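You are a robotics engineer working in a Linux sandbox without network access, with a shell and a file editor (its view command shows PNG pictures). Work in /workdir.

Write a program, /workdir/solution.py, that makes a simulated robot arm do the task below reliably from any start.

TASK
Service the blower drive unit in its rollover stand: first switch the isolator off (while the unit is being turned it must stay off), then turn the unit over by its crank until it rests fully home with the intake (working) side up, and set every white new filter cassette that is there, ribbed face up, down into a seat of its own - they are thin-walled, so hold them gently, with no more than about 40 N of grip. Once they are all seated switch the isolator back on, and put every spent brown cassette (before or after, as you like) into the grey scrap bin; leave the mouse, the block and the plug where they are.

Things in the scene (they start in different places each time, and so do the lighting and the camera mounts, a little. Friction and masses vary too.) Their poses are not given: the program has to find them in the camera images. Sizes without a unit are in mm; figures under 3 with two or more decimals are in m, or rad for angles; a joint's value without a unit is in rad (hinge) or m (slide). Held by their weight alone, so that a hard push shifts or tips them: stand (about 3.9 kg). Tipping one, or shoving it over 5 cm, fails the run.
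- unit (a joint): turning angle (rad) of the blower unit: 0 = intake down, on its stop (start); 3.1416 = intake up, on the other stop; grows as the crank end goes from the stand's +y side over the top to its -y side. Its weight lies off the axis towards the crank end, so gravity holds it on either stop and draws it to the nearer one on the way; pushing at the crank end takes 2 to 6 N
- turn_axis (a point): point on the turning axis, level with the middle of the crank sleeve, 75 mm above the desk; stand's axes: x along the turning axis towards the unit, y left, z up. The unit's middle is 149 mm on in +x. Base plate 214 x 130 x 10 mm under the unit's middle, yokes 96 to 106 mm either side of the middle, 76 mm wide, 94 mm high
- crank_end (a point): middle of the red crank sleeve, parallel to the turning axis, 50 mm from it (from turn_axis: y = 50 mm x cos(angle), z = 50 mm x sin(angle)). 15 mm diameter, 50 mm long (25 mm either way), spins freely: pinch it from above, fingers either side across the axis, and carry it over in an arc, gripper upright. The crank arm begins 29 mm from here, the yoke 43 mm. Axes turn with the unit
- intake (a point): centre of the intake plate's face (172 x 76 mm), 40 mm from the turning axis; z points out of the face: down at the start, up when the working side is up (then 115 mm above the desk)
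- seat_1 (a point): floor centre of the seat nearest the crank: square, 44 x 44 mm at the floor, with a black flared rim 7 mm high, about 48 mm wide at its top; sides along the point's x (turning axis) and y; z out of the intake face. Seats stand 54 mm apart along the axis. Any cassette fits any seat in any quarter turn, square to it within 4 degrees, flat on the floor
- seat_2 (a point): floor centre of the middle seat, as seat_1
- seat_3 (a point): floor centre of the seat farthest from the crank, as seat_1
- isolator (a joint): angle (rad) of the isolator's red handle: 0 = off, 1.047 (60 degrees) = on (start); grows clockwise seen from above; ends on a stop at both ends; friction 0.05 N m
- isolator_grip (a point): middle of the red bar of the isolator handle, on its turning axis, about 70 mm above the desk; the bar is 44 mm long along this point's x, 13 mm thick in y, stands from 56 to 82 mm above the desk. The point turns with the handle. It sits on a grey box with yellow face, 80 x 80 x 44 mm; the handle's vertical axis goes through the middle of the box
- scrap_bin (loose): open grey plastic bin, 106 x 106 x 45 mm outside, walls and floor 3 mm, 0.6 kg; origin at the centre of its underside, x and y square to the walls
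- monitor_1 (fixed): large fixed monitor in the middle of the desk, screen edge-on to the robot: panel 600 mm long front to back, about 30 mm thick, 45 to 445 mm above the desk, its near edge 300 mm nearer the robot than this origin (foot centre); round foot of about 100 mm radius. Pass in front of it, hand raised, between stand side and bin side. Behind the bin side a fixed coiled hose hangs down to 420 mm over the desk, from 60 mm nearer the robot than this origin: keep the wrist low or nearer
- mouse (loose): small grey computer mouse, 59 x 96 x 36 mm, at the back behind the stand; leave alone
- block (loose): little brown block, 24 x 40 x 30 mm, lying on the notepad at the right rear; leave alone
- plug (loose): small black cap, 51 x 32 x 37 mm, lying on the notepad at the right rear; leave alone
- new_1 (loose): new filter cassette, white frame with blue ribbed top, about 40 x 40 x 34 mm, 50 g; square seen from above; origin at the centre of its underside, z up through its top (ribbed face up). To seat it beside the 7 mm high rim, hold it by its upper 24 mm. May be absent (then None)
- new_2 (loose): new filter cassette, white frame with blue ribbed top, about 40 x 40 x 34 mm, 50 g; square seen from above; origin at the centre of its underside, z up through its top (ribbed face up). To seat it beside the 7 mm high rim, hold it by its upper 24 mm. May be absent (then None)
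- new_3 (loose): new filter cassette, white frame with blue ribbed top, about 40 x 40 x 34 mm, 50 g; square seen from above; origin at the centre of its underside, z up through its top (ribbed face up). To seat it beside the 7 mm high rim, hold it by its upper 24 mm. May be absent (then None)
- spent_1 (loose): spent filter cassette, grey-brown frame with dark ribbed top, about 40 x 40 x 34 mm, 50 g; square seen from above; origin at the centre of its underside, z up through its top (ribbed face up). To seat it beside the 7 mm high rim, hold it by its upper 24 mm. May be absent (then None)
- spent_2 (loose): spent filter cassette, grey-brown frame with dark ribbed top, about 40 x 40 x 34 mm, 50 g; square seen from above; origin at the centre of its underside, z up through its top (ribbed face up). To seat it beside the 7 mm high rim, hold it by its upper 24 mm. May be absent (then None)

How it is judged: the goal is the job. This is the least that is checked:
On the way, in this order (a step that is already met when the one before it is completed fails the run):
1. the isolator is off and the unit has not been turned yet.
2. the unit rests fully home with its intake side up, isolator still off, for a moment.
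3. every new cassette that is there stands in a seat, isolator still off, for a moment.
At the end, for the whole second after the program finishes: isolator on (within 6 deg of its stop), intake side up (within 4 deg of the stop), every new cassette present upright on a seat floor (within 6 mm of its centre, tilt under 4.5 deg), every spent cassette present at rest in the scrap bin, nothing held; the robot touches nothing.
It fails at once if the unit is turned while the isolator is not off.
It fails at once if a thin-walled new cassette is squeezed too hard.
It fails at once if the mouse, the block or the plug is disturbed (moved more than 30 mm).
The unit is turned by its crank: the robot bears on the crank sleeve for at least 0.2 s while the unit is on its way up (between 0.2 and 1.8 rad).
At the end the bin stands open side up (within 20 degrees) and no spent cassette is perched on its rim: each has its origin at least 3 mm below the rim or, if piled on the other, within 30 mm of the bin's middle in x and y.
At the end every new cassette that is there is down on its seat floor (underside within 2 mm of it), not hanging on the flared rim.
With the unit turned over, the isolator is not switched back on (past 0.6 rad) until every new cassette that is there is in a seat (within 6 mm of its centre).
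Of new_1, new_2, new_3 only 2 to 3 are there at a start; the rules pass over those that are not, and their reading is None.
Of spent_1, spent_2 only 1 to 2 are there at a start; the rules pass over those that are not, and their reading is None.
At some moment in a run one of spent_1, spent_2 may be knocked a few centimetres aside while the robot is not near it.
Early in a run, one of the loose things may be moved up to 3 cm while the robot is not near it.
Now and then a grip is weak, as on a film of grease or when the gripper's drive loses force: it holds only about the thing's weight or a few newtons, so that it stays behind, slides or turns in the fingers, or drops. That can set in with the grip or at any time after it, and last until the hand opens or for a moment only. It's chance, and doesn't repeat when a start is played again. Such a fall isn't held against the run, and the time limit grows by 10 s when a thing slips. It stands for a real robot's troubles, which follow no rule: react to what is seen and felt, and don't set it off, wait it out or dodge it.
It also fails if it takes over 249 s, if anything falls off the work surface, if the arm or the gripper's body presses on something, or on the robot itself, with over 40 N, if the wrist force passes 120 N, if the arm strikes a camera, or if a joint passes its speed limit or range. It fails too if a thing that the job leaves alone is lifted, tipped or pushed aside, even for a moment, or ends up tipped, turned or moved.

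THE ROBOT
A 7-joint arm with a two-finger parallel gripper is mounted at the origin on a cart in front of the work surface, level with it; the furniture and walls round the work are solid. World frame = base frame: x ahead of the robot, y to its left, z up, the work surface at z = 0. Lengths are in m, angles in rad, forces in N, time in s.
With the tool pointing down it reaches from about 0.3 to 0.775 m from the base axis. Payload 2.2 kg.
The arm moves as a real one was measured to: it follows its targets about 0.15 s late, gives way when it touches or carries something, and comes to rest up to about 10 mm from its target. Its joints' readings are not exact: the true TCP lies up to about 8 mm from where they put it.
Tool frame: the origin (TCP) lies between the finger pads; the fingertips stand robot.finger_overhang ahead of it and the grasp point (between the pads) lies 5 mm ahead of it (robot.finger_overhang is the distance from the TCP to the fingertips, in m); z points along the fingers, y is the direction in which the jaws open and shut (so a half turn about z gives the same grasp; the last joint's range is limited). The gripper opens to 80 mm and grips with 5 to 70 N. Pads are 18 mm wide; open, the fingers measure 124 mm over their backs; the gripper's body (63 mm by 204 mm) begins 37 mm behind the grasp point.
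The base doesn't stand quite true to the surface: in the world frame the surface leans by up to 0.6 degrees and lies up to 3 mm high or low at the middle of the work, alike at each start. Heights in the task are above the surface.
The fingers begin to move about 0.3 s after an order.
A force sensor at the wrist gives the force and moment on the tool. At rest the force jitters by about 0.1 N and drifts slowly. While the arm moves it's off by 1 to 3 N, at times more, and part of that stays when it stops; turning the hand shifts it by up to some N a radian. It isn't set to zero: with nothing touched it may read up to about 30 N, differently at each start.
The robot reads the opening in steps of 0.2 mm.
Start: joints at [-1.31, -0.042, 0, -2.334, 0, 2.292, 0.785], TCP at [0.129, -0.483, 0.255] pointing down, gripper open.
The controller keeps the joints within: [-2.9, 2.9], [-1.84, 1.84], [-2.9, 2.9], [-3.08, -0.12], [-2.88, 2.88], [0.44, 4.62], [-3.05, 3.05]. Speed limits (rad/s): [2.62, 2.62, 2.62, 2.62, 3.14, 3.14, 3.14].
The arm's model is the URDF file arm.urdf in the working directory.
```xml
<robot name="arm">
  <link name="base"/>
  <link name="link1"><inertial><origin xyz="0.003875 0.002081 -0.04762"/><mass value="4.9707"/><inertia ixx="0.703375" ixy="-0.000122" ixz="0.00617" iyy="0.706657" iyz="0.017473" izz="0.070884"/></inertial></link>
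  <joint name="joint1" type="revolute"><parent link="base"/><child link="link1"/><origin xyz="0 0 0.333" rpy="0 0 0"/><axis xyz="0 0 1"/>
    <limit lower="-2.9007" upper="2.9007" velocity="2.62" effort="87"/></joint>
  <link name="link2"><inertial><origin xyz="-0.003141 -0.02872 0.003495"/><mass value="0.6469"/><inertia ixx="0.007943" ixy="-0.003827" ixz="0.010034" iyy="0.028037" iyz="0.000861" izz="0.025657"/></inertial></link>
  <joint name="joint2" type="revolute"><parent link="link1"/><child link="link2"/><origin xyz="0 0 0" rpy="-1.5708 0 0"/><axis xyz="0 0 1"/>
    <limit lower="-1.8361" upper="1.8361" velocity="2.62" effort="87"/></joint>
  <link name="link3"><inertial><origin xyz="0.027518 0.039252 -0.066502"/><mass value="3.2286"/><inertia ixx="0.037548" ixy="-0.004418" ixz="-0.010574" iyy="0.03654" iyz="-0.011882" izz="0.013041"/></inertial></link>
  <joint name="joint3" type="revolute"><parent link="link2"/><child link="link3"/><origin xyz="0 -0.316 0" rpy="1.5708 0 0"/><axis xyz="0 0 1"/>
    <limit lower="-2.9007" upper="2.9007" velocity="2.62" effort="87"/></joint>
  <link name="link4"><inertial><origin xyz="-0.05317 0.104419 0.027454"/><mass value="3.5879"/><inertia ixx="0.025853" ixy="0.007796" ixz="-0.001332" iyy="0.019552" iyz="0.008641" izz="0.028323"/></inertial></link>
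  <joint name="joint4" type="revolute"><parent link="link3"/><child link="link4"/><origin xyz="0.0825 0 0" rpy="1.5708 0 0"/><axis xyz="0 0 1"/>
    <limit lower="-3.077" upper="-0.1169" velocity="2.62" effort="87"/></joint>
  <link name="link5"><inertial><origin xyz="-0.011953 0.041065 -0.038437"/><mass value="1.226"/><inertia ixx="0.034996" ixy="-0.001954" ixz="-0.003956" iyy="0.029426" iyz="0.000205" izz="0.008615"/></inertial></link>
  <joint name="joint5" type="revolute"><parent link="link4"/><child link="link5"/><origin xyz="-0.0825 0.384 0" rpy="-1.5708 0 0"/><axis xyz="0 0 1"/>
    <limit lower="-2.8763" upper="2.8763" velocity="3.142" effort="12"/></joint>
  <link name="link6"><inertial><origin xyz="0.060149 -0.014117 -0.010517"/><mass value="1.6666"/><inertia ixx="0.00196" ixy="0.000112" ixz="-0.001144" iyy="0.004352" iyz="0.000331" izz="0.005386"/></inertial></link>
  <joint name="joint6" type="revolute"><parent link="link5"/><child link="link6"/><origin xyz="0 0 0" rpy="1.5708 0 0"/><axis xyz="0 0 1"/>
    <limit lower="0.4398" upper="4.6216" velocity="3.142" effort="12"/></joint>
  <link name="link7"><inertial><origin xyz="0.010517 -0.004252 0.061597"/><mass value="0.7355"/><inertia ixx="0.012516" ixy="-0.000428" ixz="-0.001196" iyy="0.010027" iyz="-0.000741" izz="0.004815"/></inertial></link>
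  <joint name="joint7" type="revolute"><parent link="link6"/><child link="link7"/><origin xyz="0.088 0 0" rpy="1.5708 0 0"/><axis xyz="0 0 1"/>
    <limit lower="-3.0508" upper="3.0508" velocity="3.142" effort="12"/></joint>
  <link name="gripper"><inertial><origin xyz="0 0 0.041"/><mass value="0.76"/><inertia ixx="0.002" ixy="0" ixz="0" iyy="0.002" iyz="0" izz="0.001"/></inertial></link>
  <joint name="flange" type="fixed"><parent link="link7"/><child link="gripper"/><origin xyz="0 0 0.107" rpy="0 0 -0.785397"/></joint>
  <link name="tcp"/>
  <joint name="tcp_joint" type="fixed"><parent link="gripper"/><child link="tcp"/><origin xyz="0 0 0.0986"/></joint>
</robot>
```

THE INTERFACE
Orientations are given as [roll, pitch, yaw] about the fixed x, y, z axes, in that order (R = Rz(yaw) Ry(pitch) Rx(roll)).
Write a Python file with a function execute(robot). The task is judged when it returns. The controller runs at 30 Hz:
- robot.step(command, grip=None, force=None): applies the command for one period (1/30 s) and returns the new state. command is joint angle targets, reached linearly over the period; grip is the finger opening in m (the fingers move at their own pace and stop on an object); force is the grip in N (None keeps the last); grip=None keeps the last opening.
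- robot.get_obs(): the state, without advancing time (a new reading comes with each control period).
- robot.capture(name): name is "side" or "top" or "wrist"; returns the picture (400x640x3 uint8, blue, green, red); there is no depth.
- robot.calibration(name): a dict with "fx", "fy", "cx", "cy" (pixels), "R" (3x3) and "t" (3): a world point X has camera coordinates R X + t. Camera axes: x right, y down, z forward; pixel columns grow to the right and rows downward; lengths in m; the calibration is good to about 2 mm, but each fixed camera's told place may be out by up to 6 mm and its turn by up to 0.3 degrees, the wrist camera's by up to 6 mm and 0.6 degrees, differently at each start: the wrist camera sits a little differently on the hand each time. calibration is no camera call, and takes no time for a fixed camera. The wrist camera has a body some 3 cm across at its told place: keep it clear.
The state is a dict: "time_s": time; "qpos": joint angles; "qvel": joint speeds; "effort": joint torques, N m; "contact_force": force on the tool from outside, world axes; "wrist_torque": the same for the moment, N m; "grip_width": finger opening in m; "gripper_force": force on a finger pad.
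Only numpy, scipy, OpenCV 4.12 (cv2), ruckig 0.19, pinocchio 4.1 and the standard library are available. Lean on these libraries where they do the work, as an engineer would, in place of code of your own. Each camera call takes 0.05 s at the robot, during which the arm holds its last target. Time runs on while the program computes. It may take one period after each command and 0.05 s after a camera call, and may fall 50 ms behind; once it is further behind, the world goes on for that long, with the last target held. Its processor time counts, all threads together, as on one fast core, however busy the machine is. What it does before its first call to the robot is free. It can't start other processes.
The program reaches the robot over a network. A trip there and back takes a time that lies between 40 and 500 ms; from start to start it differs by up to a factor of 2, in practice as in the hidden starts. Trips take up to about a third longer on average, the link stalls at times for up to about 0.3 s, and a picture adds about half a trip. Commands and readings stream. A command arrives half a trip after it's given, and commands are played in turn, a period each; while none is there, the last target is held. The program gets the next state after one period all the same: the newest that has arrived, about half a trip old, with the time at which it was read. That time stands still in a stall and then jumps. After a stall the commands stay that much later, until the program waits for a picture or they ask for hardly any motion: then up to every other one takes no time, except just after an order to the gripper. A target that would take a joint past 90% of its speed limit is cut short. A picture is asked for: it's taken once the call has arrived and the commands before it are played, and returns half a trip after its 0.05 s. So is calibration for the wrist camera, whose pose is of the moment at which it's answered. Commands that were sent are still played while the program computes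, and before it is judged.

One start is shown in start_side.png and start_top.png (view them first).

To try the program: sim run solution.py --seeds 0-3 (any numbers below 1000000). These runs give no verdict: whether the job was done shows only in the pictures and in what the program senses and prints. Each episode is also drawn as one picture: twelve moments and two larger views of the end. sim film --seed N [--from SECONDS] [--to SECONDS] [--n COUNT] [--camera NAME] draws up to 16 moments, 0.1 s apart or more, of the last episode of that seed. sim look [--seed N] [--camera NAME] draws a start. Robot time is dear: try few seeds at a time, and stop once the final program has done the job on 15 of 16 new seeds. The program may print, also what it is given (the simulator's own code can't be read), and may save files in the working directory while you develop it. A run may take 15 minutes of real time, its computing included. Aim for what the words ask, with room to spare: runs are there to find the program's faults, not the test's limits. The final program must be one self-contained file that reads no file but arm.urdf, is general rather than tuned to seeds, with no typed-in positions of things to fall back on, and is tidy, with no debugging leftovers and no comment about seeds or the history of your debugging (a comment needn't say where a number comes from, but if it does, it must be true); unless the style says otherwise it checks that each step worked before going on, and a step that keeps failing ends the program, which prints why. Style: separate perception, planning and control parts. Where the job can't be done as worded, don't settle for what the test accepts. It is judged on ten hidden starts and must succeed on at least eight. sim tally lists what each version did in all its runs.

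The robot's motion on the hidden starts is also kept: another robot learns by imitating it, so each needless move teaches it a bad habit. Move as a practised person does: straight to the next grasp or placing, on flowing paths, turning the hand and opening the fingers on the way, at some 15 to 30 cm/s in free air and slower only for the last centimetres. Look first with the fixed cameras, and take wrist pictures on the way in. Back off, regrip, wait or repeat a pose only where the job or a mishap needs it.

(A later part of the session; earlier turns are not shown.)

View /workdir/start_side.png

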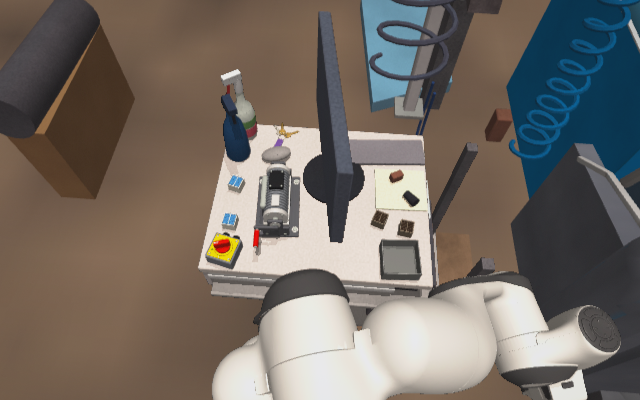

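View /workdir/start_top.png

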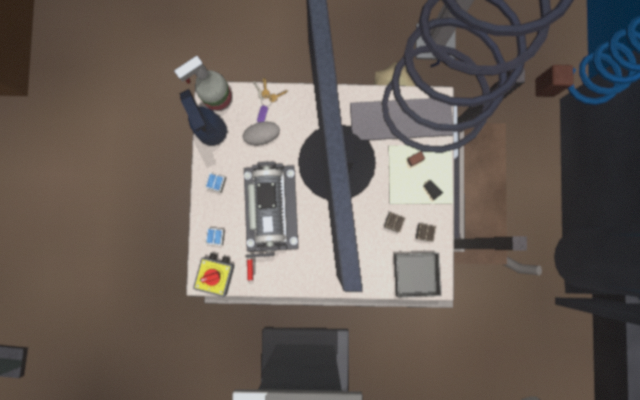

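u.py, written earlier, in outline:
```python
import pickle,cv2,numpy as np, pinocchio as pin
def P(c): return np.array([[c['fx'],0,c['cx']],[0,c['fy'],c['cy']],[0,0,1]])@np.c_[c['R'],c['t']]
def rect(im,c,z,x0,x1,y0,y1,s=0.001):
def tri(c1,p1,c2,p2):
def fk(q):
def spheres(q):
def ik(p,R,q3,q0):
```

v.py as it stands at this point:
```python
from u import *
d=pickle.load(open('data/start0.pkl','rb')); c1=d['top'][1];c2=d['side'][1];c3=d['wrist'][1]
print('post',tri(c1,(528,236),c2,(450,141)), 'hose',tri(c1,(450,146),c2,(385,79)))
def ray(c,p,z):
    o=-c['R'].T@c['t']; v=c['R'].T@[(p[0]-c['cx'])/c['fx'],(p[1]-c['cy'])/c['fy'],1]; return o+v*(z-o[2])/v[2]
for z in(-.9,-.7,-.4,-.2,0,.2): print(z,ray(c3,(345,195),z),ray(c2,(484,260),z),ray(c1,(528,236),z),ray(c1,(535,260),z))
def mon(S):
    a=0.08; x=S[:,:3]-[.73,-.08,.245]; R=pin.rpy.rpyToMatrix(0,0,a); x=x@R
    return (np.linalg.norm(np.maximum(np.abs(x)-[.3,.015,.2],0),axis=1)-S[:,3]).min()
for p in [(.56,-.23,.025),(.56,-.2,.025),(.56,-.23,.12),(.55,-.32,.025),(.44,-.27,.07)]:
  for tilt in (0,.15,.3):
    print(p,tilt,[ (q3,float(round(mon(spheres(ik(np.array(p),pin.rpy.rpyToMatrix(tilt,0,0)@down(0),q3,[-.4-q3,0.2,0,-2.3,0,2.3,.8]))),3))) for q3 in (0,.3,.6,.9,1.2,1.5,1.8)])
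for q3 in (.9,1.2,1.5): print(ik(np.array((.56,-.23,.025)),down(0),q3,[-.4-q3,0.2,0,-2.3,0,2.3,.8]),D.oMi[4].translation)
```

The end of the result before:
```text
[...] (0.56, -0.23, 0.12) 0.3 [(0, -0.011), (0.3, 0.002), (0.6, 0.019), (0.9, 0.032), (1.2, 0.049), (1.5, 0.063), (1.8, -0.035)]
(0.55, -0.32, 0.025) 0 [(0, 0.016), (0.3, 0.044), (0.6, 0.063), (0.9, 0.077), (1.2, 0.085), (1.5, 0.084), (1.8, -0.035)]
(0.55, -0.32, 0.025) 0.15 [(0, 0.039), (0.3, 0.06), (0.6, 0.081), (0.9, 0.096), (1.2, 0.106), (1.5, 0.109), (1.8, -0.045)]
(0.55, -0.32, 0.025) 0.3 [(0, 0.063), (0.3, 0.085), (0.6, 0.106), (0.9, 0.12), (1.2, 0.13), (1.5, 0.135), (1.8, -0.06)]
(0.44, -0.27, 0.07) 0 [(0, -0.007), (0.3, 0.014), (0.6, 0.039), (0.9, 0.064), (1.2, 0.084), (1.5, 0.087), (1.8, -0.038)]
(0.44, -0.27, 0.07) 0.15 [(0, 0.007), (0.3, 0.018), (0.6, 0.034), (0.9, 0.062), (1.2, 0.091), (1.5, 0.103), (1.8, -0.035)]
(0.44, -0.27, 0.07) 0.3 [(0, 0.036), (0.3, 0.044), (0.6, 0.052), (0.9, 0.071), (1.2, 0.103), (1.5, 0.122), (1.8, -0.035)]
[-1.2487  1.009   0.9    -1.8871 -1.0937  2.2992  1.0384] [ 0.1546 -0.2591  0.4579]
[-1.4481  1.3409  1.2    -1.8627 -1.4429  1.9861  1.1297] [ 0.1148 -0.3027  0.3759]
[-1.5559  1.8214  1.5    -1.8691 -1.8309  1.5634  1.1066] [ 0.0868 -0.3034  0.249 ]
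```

```bash
cd /workdir; cat > v.py <<'E'
from u import *
L=[]
for s in (0,4,6):
    d=pickle.load(open(f'data/start{s}.pkl','rb'))
    f=lambda im:cv2.resize((255*(im/255.)**.6).astype(np.uint8),None,fx=3,fy=3,interpolation=cv2.INTER_CUBIC)
    L.append(np.vstack([f(d['top'][0][180:400,400:620]),f(d['side'][0][110:330,380:600])]))
cv2.imwrite('pics/a.png',np.hstack(L))
E
python v.py
```

View /workdir/pics/a.png

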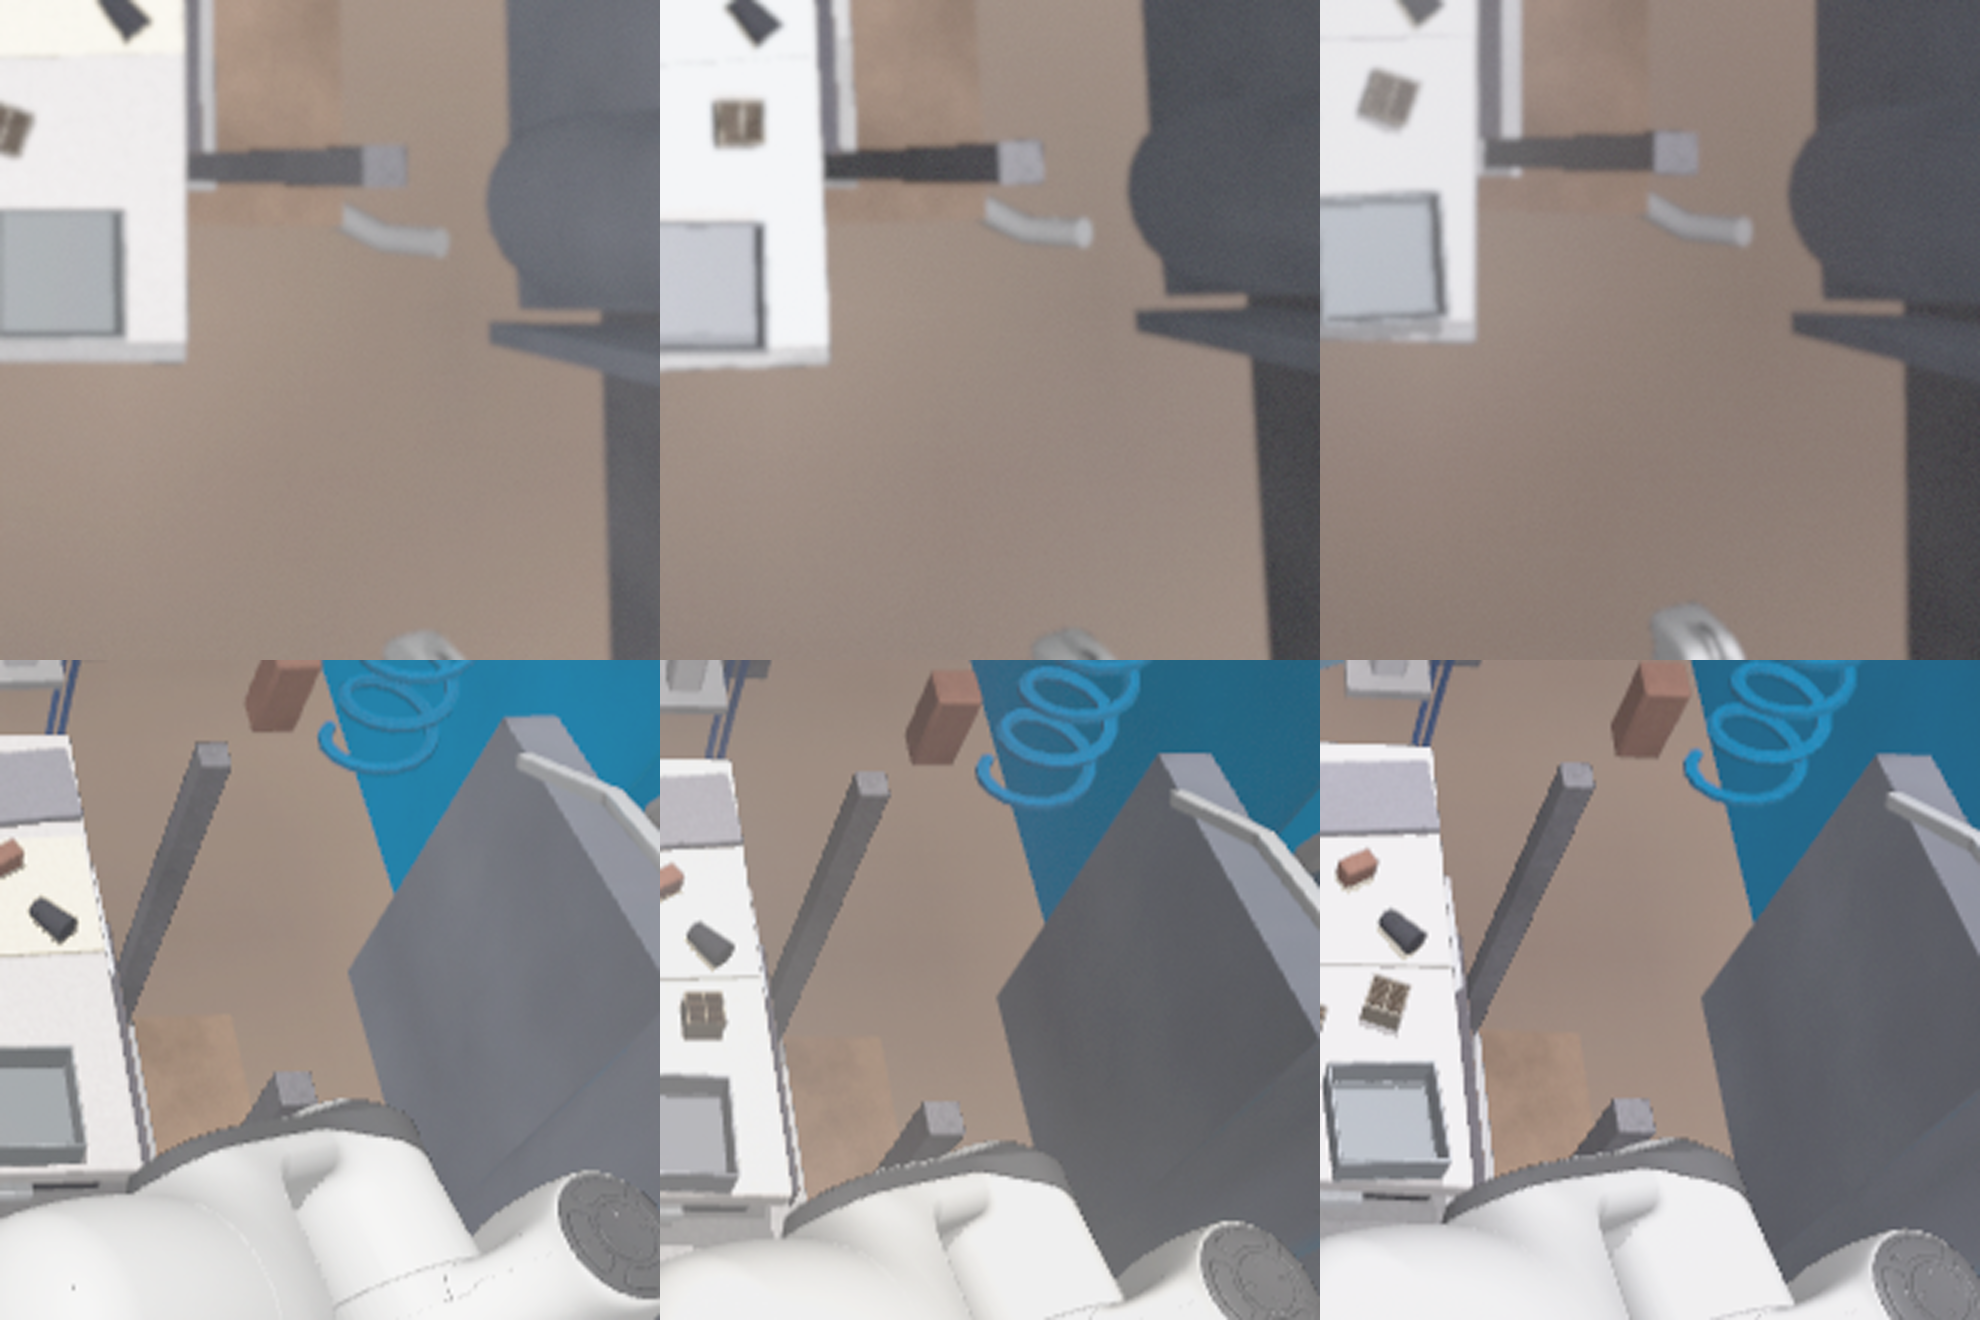

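```bash
cd /workdir; cat > ex_base.py <<'E'
import numpy as np, cv2, pickle, time, pinocchio as pin
m=pin.buildModelFromUrdf('arm.urdf'); D=m.createData(); fid=m.getFrameId('tcp')
def fk(q):
    pin.framesForwardKinematics(m,D,np.array(q)); return D.oMf[fid].homogeneous.copy()
def ik(x,q0):
    p=x[:3]; R=pin.rpy.rpyToMatrix(np.pi,x[4],x[3])
    q=np.array(q0,float); q[2]=x[5]; idx=[0,1,3,4,5,6]
    for i in range(30):
        T=fk(q); e=np.r_[p-T[:3,3],pin.log3(R@T[:3,:3].T)]
        if np.abs(e).max()<1e-5: break
        J=pin.computeFrameJacobian(m,D,q,fid,pin.LOCAL_WORLD_ALIGNED)[:,idx]
        dq=np.linalg.solve(J.T@J+1e-6*np.eye(6),J.T@e); q[idx]+=dq*min(1,.3/np.abs(dq).max())
    return q
class A:
    def __init__(s,r):
        s.r=r; s.o=r.get_obs(); s.q=s.o['qpos'].copy(); T=fk(s.q); s.x=np.r_[T[:3,3],np.arctan2(T[1,0],T[0,0]),0,0]; s.log=[]; s.pics=[]; s.g=None; s.f=None
    def step(s,x):
        s.x=np.array(x,float); s.q=ik(s.x,s.q); s.o=s.r.step(s.q,s.g,s.f); s.log.append((s.q.copy(),s.o,s.g))
    def go(s,x,T):
        x0=s.x.copy(); x=np.array(x,float); n=int(T*30)
        for i in range(1,n+1):
            u=i/n; s.step(x0+(x-x0)*(10*u**3-15*u**4+6*u**5))
    def wait(s,T):
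        for i in range(int(T*30)): s.step(s.x)
    def pic(s,tag,cams=('wrist',)):
        for c in cams:
            im=s.r.capture(c); o=s.r.get_obs(); s.pics.append((tag,c,im,s.r.calibration(c),o))
    def save(s,f): pickle.dump((s.log,s.pics),open(f,'wb'))
E
cat ex_base.py > ex.py; cat >> ex.py <<'E'
def execute(r):
    a=A(r); PI=np.pi; a.pic('start',('wrist','top','side'))
    a.go([.28,-.2,.25,1.0,0,0],2.2); a.go([.30,.12,.22,2.1,0,0],1.8)
    a.go([.44,.225,.15,2.1,0,0],1.5); a.wait(1); a.pic('iso',('wrist','top','side'))
    a.go([.44,.225,.11,2.1,0,0],.8); a.g=.04; a.wait(1); a.pic('iso2')
    a.go([.44,.125,.15,PI,0,0],1.3); a.wait(1); a.pic('crank',('wrist','top'))
    for i in range(4):
        a.go(a.x+[.002,.002,-.002,0,0,0],.3); a.wait(.7)
    a.go([.535,.215,.15,PI,-.2,0],1.2); a.g=.08; a.wait(1); a.pic('c1',('wrist','top'))
    a.go([.67,.225,.11,PI,-.2,0],1.2); a.g=.06; a.wait(1); a.pic('c3',('wrist','side'))
    a.go([.6,.2,.22,PI,0,0],1); a.g=0; a.go([.6,.08,.22,PI,0,0],1);a.wait(1); a.pic('unit')
    a.g=.08
    a.go([.31,.1,.22,PI,0,0],1.6); a.go([.28,-.2,.22,2,0,.8],2.); a.go([.42,-.29,.16,PI/2,.2,1.],1.5); a.wait(1); a.pic('bin',('wrist','top','side'))
    a.go([.56,-.235,.11,PI/2,.3,1.1],1.2); a.wait(1); a.pic('spent',('wrist','top','side'))
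    a.save('data/ex1.pkl')
E
python - <<'E'
exec(open('/workdir/ex_base.py').read())
print(pin.rpy.rpyToMatrix(np.pi,-.2,np.pi).round(2), pin.rpy.rpyToMatrix(np.pi,.3,np.pi/2).round(2))
E
```

```text
[[-0.98  0.   -0.2 ]
 [ 0.    1.    0.  ]
 [ 0.2   0.   -0.98]] [[ 0.    1.    0.  ]
 [ 0.96  0.   -0.3 ]
 [-0.3   0.   -0.96]]
```

```bash
cd /workdir; sed -i 's#PI/2,.2,1\.#PI/2,-.2,1.#; s#PI/2,.3,1.1#PI/2,-.3,1.1#' ex.py; sim run ex.py --seeds 0; cat > v.py <<'E'
from u import *
log,pics=pickle.load(open('data/ex1.pkl','rb'))
W=[p for p in pics if p[1]=='wrist']
ims=[p[2] for p in W]
cv2.imwrite('pics/a.png',np.vstack([np.hstack(ims[i:i+3]) for i in (0,3,6)]))
ims=[p[2] for p in pics if p[1]!='wrist'][2:]
ims+= [ims[0]*0]*(9-len(ims))
cv2.imwrite('pics/b.png',np.vstack([np.hstack(ims[i:i+3]) for i in (0,3,6)]))
for p in W:
    c=p[3]; T=np.eye(4);T[:3,:3]=c['R'];T[:3,3]=c['t']
    print(p[0],(np.linalg.inv(fk(p[4]['qpos']))@np.linalg.inv(T))[:3].ravel(),p[4]['grip_width'])
E
python v.py; python -c "import matplotlib"
```

View /workdir/pics/a.png

View /workdir/pics/b.png

```text
seed 0: ran (35.05 s, 0.06 s of it while the program computed)
  peaks (forces smoothed over 0.04 s; joint_speed as a share of its limit): {'wrist_N': 2.05, 'joint_speed': 0.6}
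seed 0 drawn, picture: /workdir/pics/film_10_0.png
1 run
start [-0.0007 -0.928  -0.3725  0.0814  1.     -0.0009  0.0003 -0.0136 -0.0006 -0.3725  0.928  -0.0796] 0.08056
iso [-0.0007 -0.928  -0.3725  0.0814  1.     -0.0009  0.0003 -0.0136 -0.0006 -0.3725  0.928  -0.0796] 0.08056
iso2 [-0.0007 -0.928  -0.3725  0.0814  1.     -0.0009  0.0003 -0.0136 -0.0006 -0.3725  0.928  -0.0796] 0.04009
crank [-0.0007 -0.928  -0.3725  0.0814  1.     -0.0009  0.0003 -0.0136 -0.0006 -0.3725  0.928  -0.0796] 0.04009
c1 [-0.0007 -0.928  -0.3725  0.0814  1.     -0.0009  0.0003 -0.0136 -0.0006 -0.3725  0.928  -0.0796] 0.07999
c3 [-0.0007 -0.928  -0.3725  0.0814  1.     -0.0009  0.0003 -0.0136 -0.0006 -0.3725  0.928  -0.0796] 0.06004
unit [-0.0007 -0.928  -0.3725  0.0814  1.     -0.0009  0.0003 -0.0136 -0.0006 -0.3725  0.928  -0.0796] 0.00038
bin [-0.0007 -0.928  -0.3725  0.0814  1.     -0.0009  0.0003 -0.0136 -0.0006 -0.3725  0.928  -0.0796] 0.07999
spent [-0.0007 -0.928  -0.3725  0.0814  1.     -0.0009  0.0003 -0.0136 -0.0006 -0.3725  0.928  -0.0796] 0.07999
Traceback (most recent call last):
  File "<string>", line 1, in <module>
    import matplotlib
ModuleNotFoundError: No module named 'matplotlib'
```

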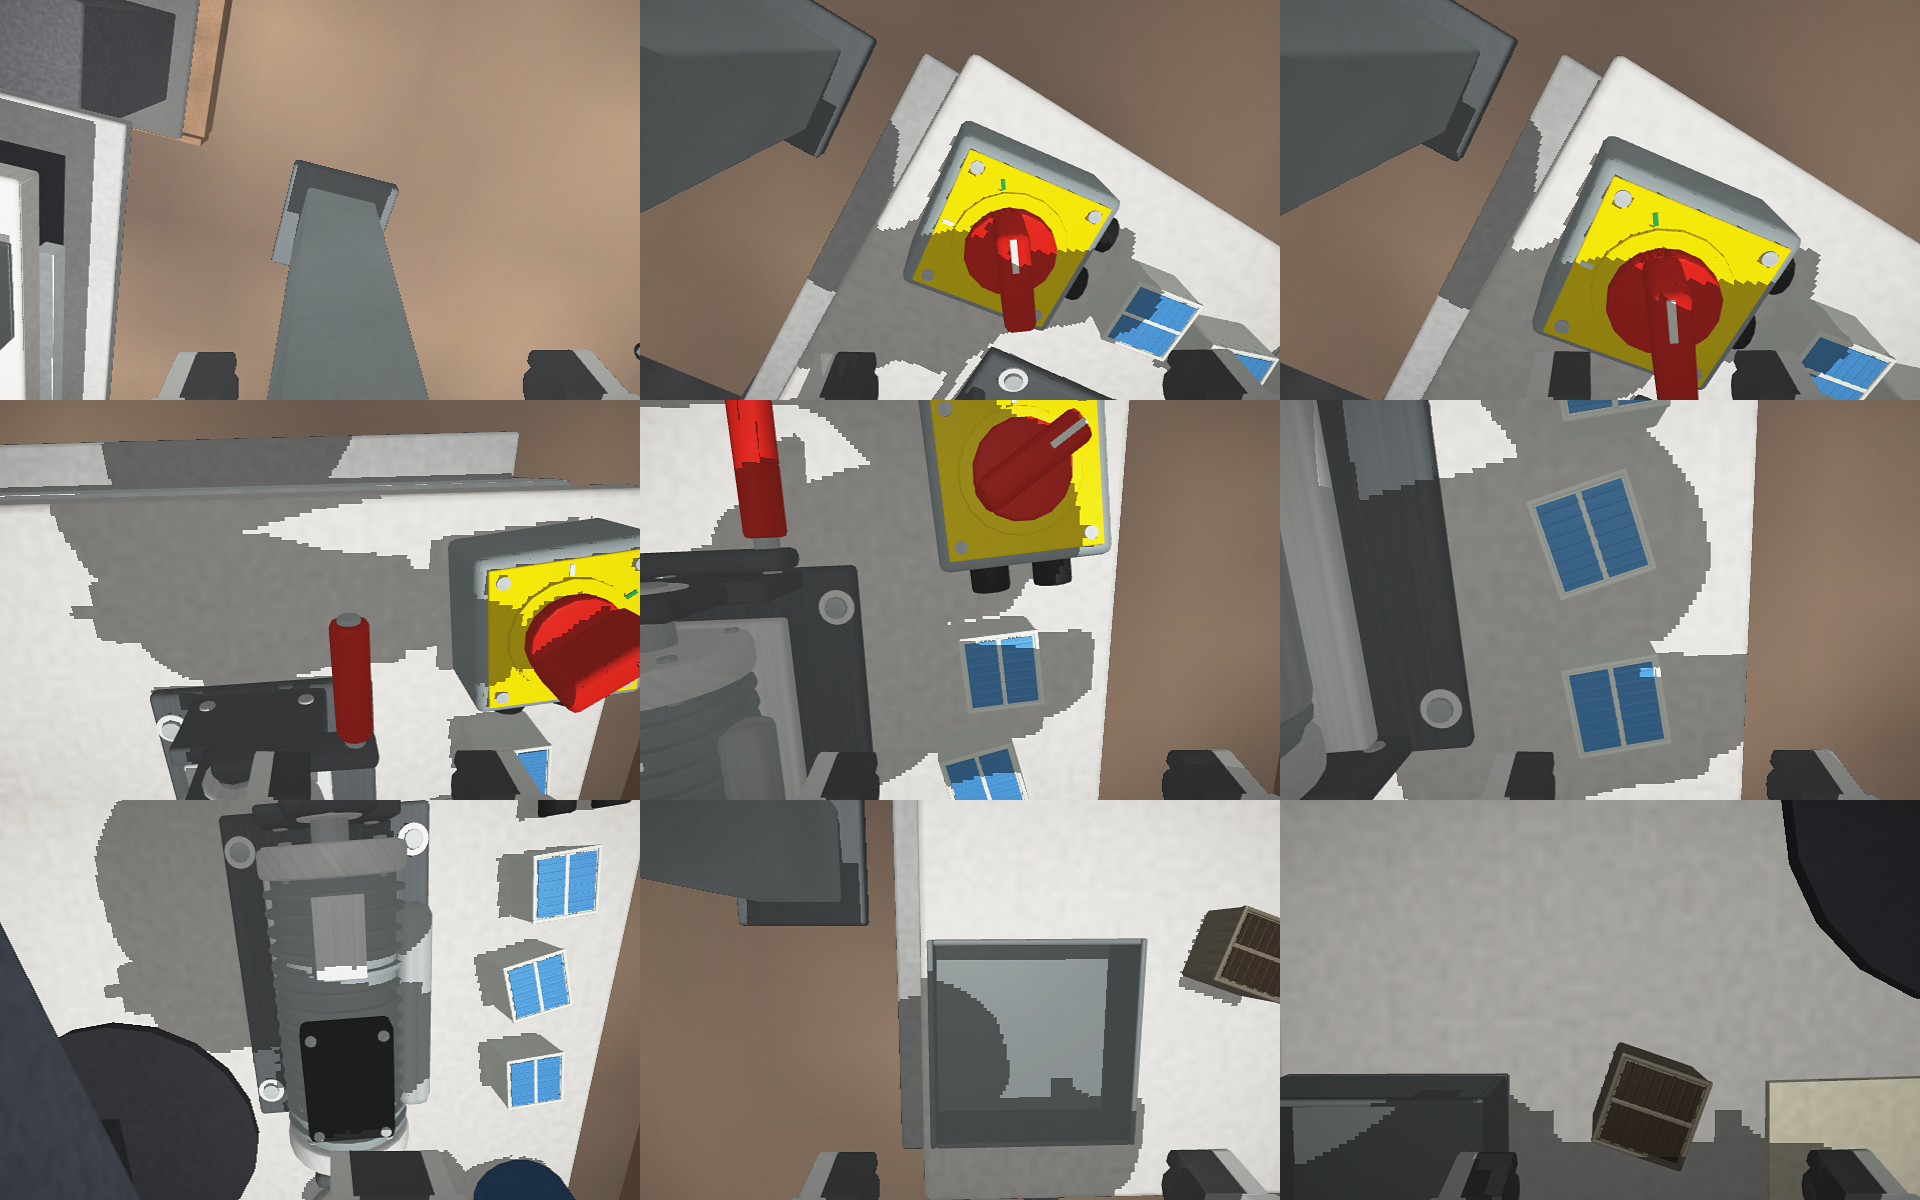

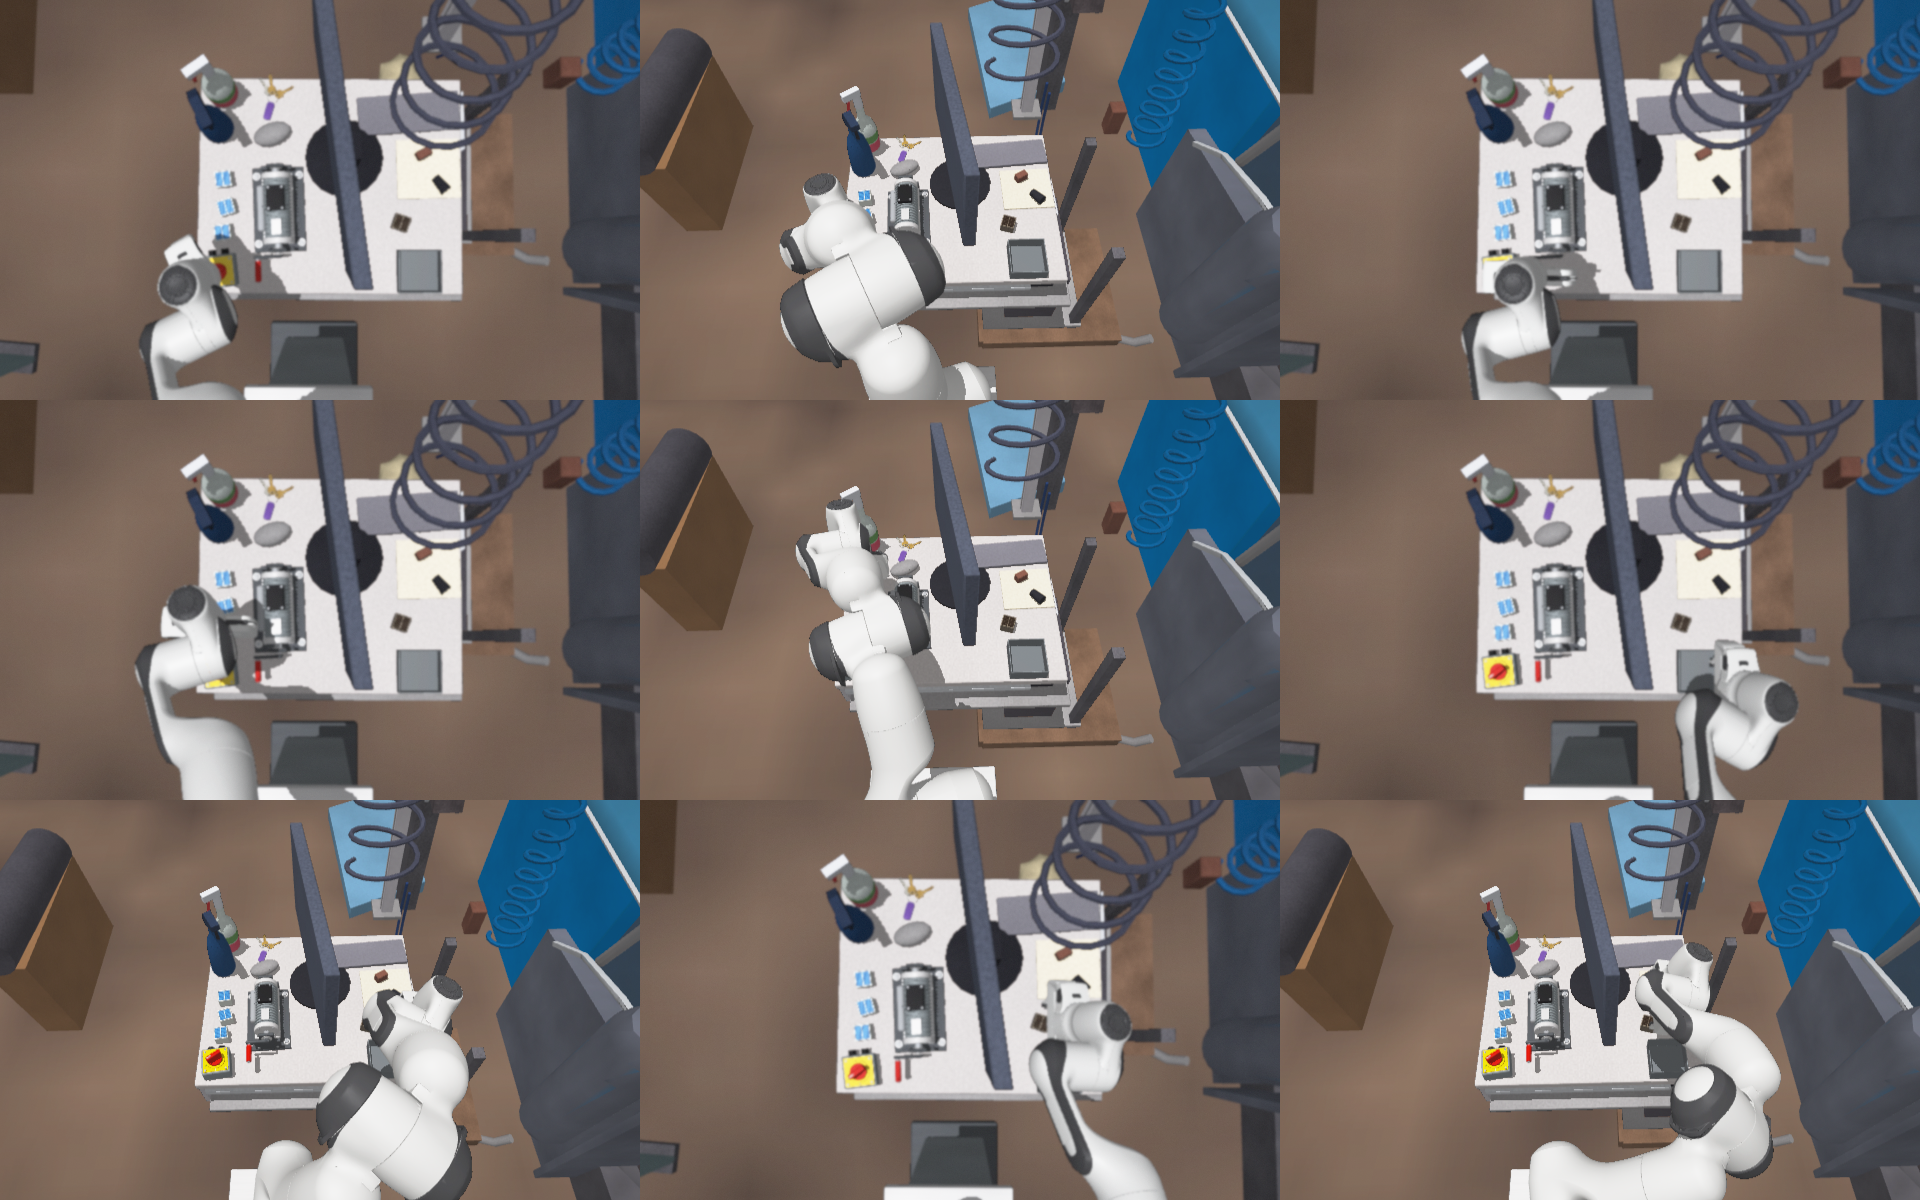

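```bash
cd /workdir; cat >> u.py <<'E'
def plot(series,f,W=1800,H=220):
    out=[]
    for name,t,Y in series:
        Y=np.array(Y).reshape(len(t),-1); t=np.array(t); im=np.full((H,W,3),255,np.uint8); lo,hi=Y.min(),Y.max()+1e-9
        X=lambda t_:(t_-t[0])/(t[-1]-t[0])*(W-1)
        for s in range(int(t[0])+1,int(t[-1])+1):
            cv2.line(im,(int(X(s)),0),(int(X(s)),H),(230,230,230)); cv2.putText(im,str(s),(int(X(s)),H-3),0,.35,(0,0,0))
        y0=int((hi)/(hi-lo)*(H-10)+5); cv2.line(im,(0,y0),(W,y0),(150,150,150))
        for k in range(Y.shape[1]):
            cv2.polylines(im,[np.c_[X(t),(hi-Y[:,k])/(hi-lo)*(H-10)+5].astype(np.int32)],False,[(0,0,255),(0,160,0),(255,0,0),(0,0,0),(200,0,200),(0,180,200),(200,180,0)][k],1,cv2.LINE_AA)
        cv2.putText(im,'%s [%.4g, %.4g]'%(name,lo,hi),(5,15),0,.5,(0,0,0)); im[-1]=0; out.append(im)
    cv2.imwrite(f,np.vstack(out))
E
cat > v.py <<'E'
from u import *
log,pics=pickle.load(open('data/ex1.pkl','rb'))
Q=np.array([l[0] for l in log]); M=np.array([l[1]['qpos'] for l in log]); t=np.array([l[1]['time_s'] for l in log]); F=np.array([l[1]['contact_force'] for l in log])
V=np.gradient(Q,axis=0)*30; Ac=np.gradient(V,axis=0)*30
for j in range(7):
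    e=Q[:,j]-M[:,j]; A=np.c_[V[:,j],Ac[:,j],np.tanh(V[:,j]/.01),np.ones(len(e))]; w=np.linalg.lstsq(A,e,rcond=None)[0]; print(j,w,np.std(e-A@w))
k=7
Pd=np.array([fk(q)[:3,3] for q in Q]);Pm=np.array([fk(q)[:3,3] for q in M])
plot([('v',t,V),('eq',t[k:],np.clip(M[k:]-Q[:-k],-.02,.02)),('ep',t[k:],np.clip(Pm[k:]-Pd[:-k],-.015,.015)),('F',t,F-F[0]),('g',t,[[l[1]['grip_width'],l[2] or 0] for l in log])],'pics/a.png',H=300)
W=[p for p in pics if p[1]=='wrist']
for p in W:
    i=np.argmin(np.abs(t-p[4]['time_s']+.1)); print(p[0],M[i]-Q[i],Pm[i]-Pd[i])
L=[]
for s in range(8):
    d=pickle.load(open(f'data/start{s}.pkl','rb')); im=d['wrist'][0]
    L.append(cv2.resize(np.hstack([im[320:,130:280],im[320:,490:640]]),None,fx=3,fy=3,interpolation=cv2.INTER_NEAREST))
cv2.imwrite('pics/b.png',(255*(np.hstack([np.vstack(L[:4]),np.vstack(L[4:])])/255.)**.7).astype(np.uint8))
E
python v.py
```

View /workdir/pics/a.png

View /workdir/pics/b.png

```text
0 [ 0.3227 -0.0595  0.0075 -0.0114] 0.036533135736313546
1 [ 0.2945 -0.0557  0.0212  0.0012] 0.046927371983063196
2 [ 0.3808 -0.0941  0.026  -0.003 ] 0.017292563887781037
3 [ 0.2494 -0.0468  0.0324  0.0041] 0.03501556025023079
4 [ 0.3231 -0.0719  0.0224 -0.0042] 0.028914472250250674
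5 [ 0.2611 -0.0495  0.0082 -0.005 ] 0.03062153994958931
6 [ 0.2847 -0.0526  0.0164  0.0035] 0.04138234222528944
start [-0.0001  0.0007  0.0001  0.0012  0.     -0.0021  0.    ] [-0. -0.  0.]
iso [-0.0221 -0.0056  0.0194 -0.0071  0.     -0.0054 -0.0151] [-0.0027 -0.0024 -0.0003]
iso2 [-0.0221 -0.0055  0.0191 -0.0036  0.     -0.0172 -0.0151] [-0.0033 -0.0025  0.    ]
crank [ 0.0101  0.0234 -0.0092  0.0091  0.      0.0222  0.017 ] [ 0.0044  0.0016 -0.0056]
c1 [-0.0078 -0.0103  0.0061 -0.0226 -0.0144  0.0312 -0.0101] [-0.0002 -0.0032 -0.001 ]
c3 [ 0.0018 -0.0202 -0.0003 -0.0381  0.0069  0.0339  0.013 ] [-0.0025  0.001   0.0002]
unit [ 0.0089  0.022  -0.0095  0.0275  0.0149 -0.0308  0.0099] [ 0.0017  0.0014 -0.0041]
bin [ 0.017  -0.0106 -0.0175 -0.0138  0.0257  0.0314 -0.0247] [ 0.0016  0.0021 -0.0023]
spent [ 0.0021 -0.023  -0.0151 -0.0195  0.0227  0.0327 -0.0202] [-0.0011  0.0017 -0.0002]
```

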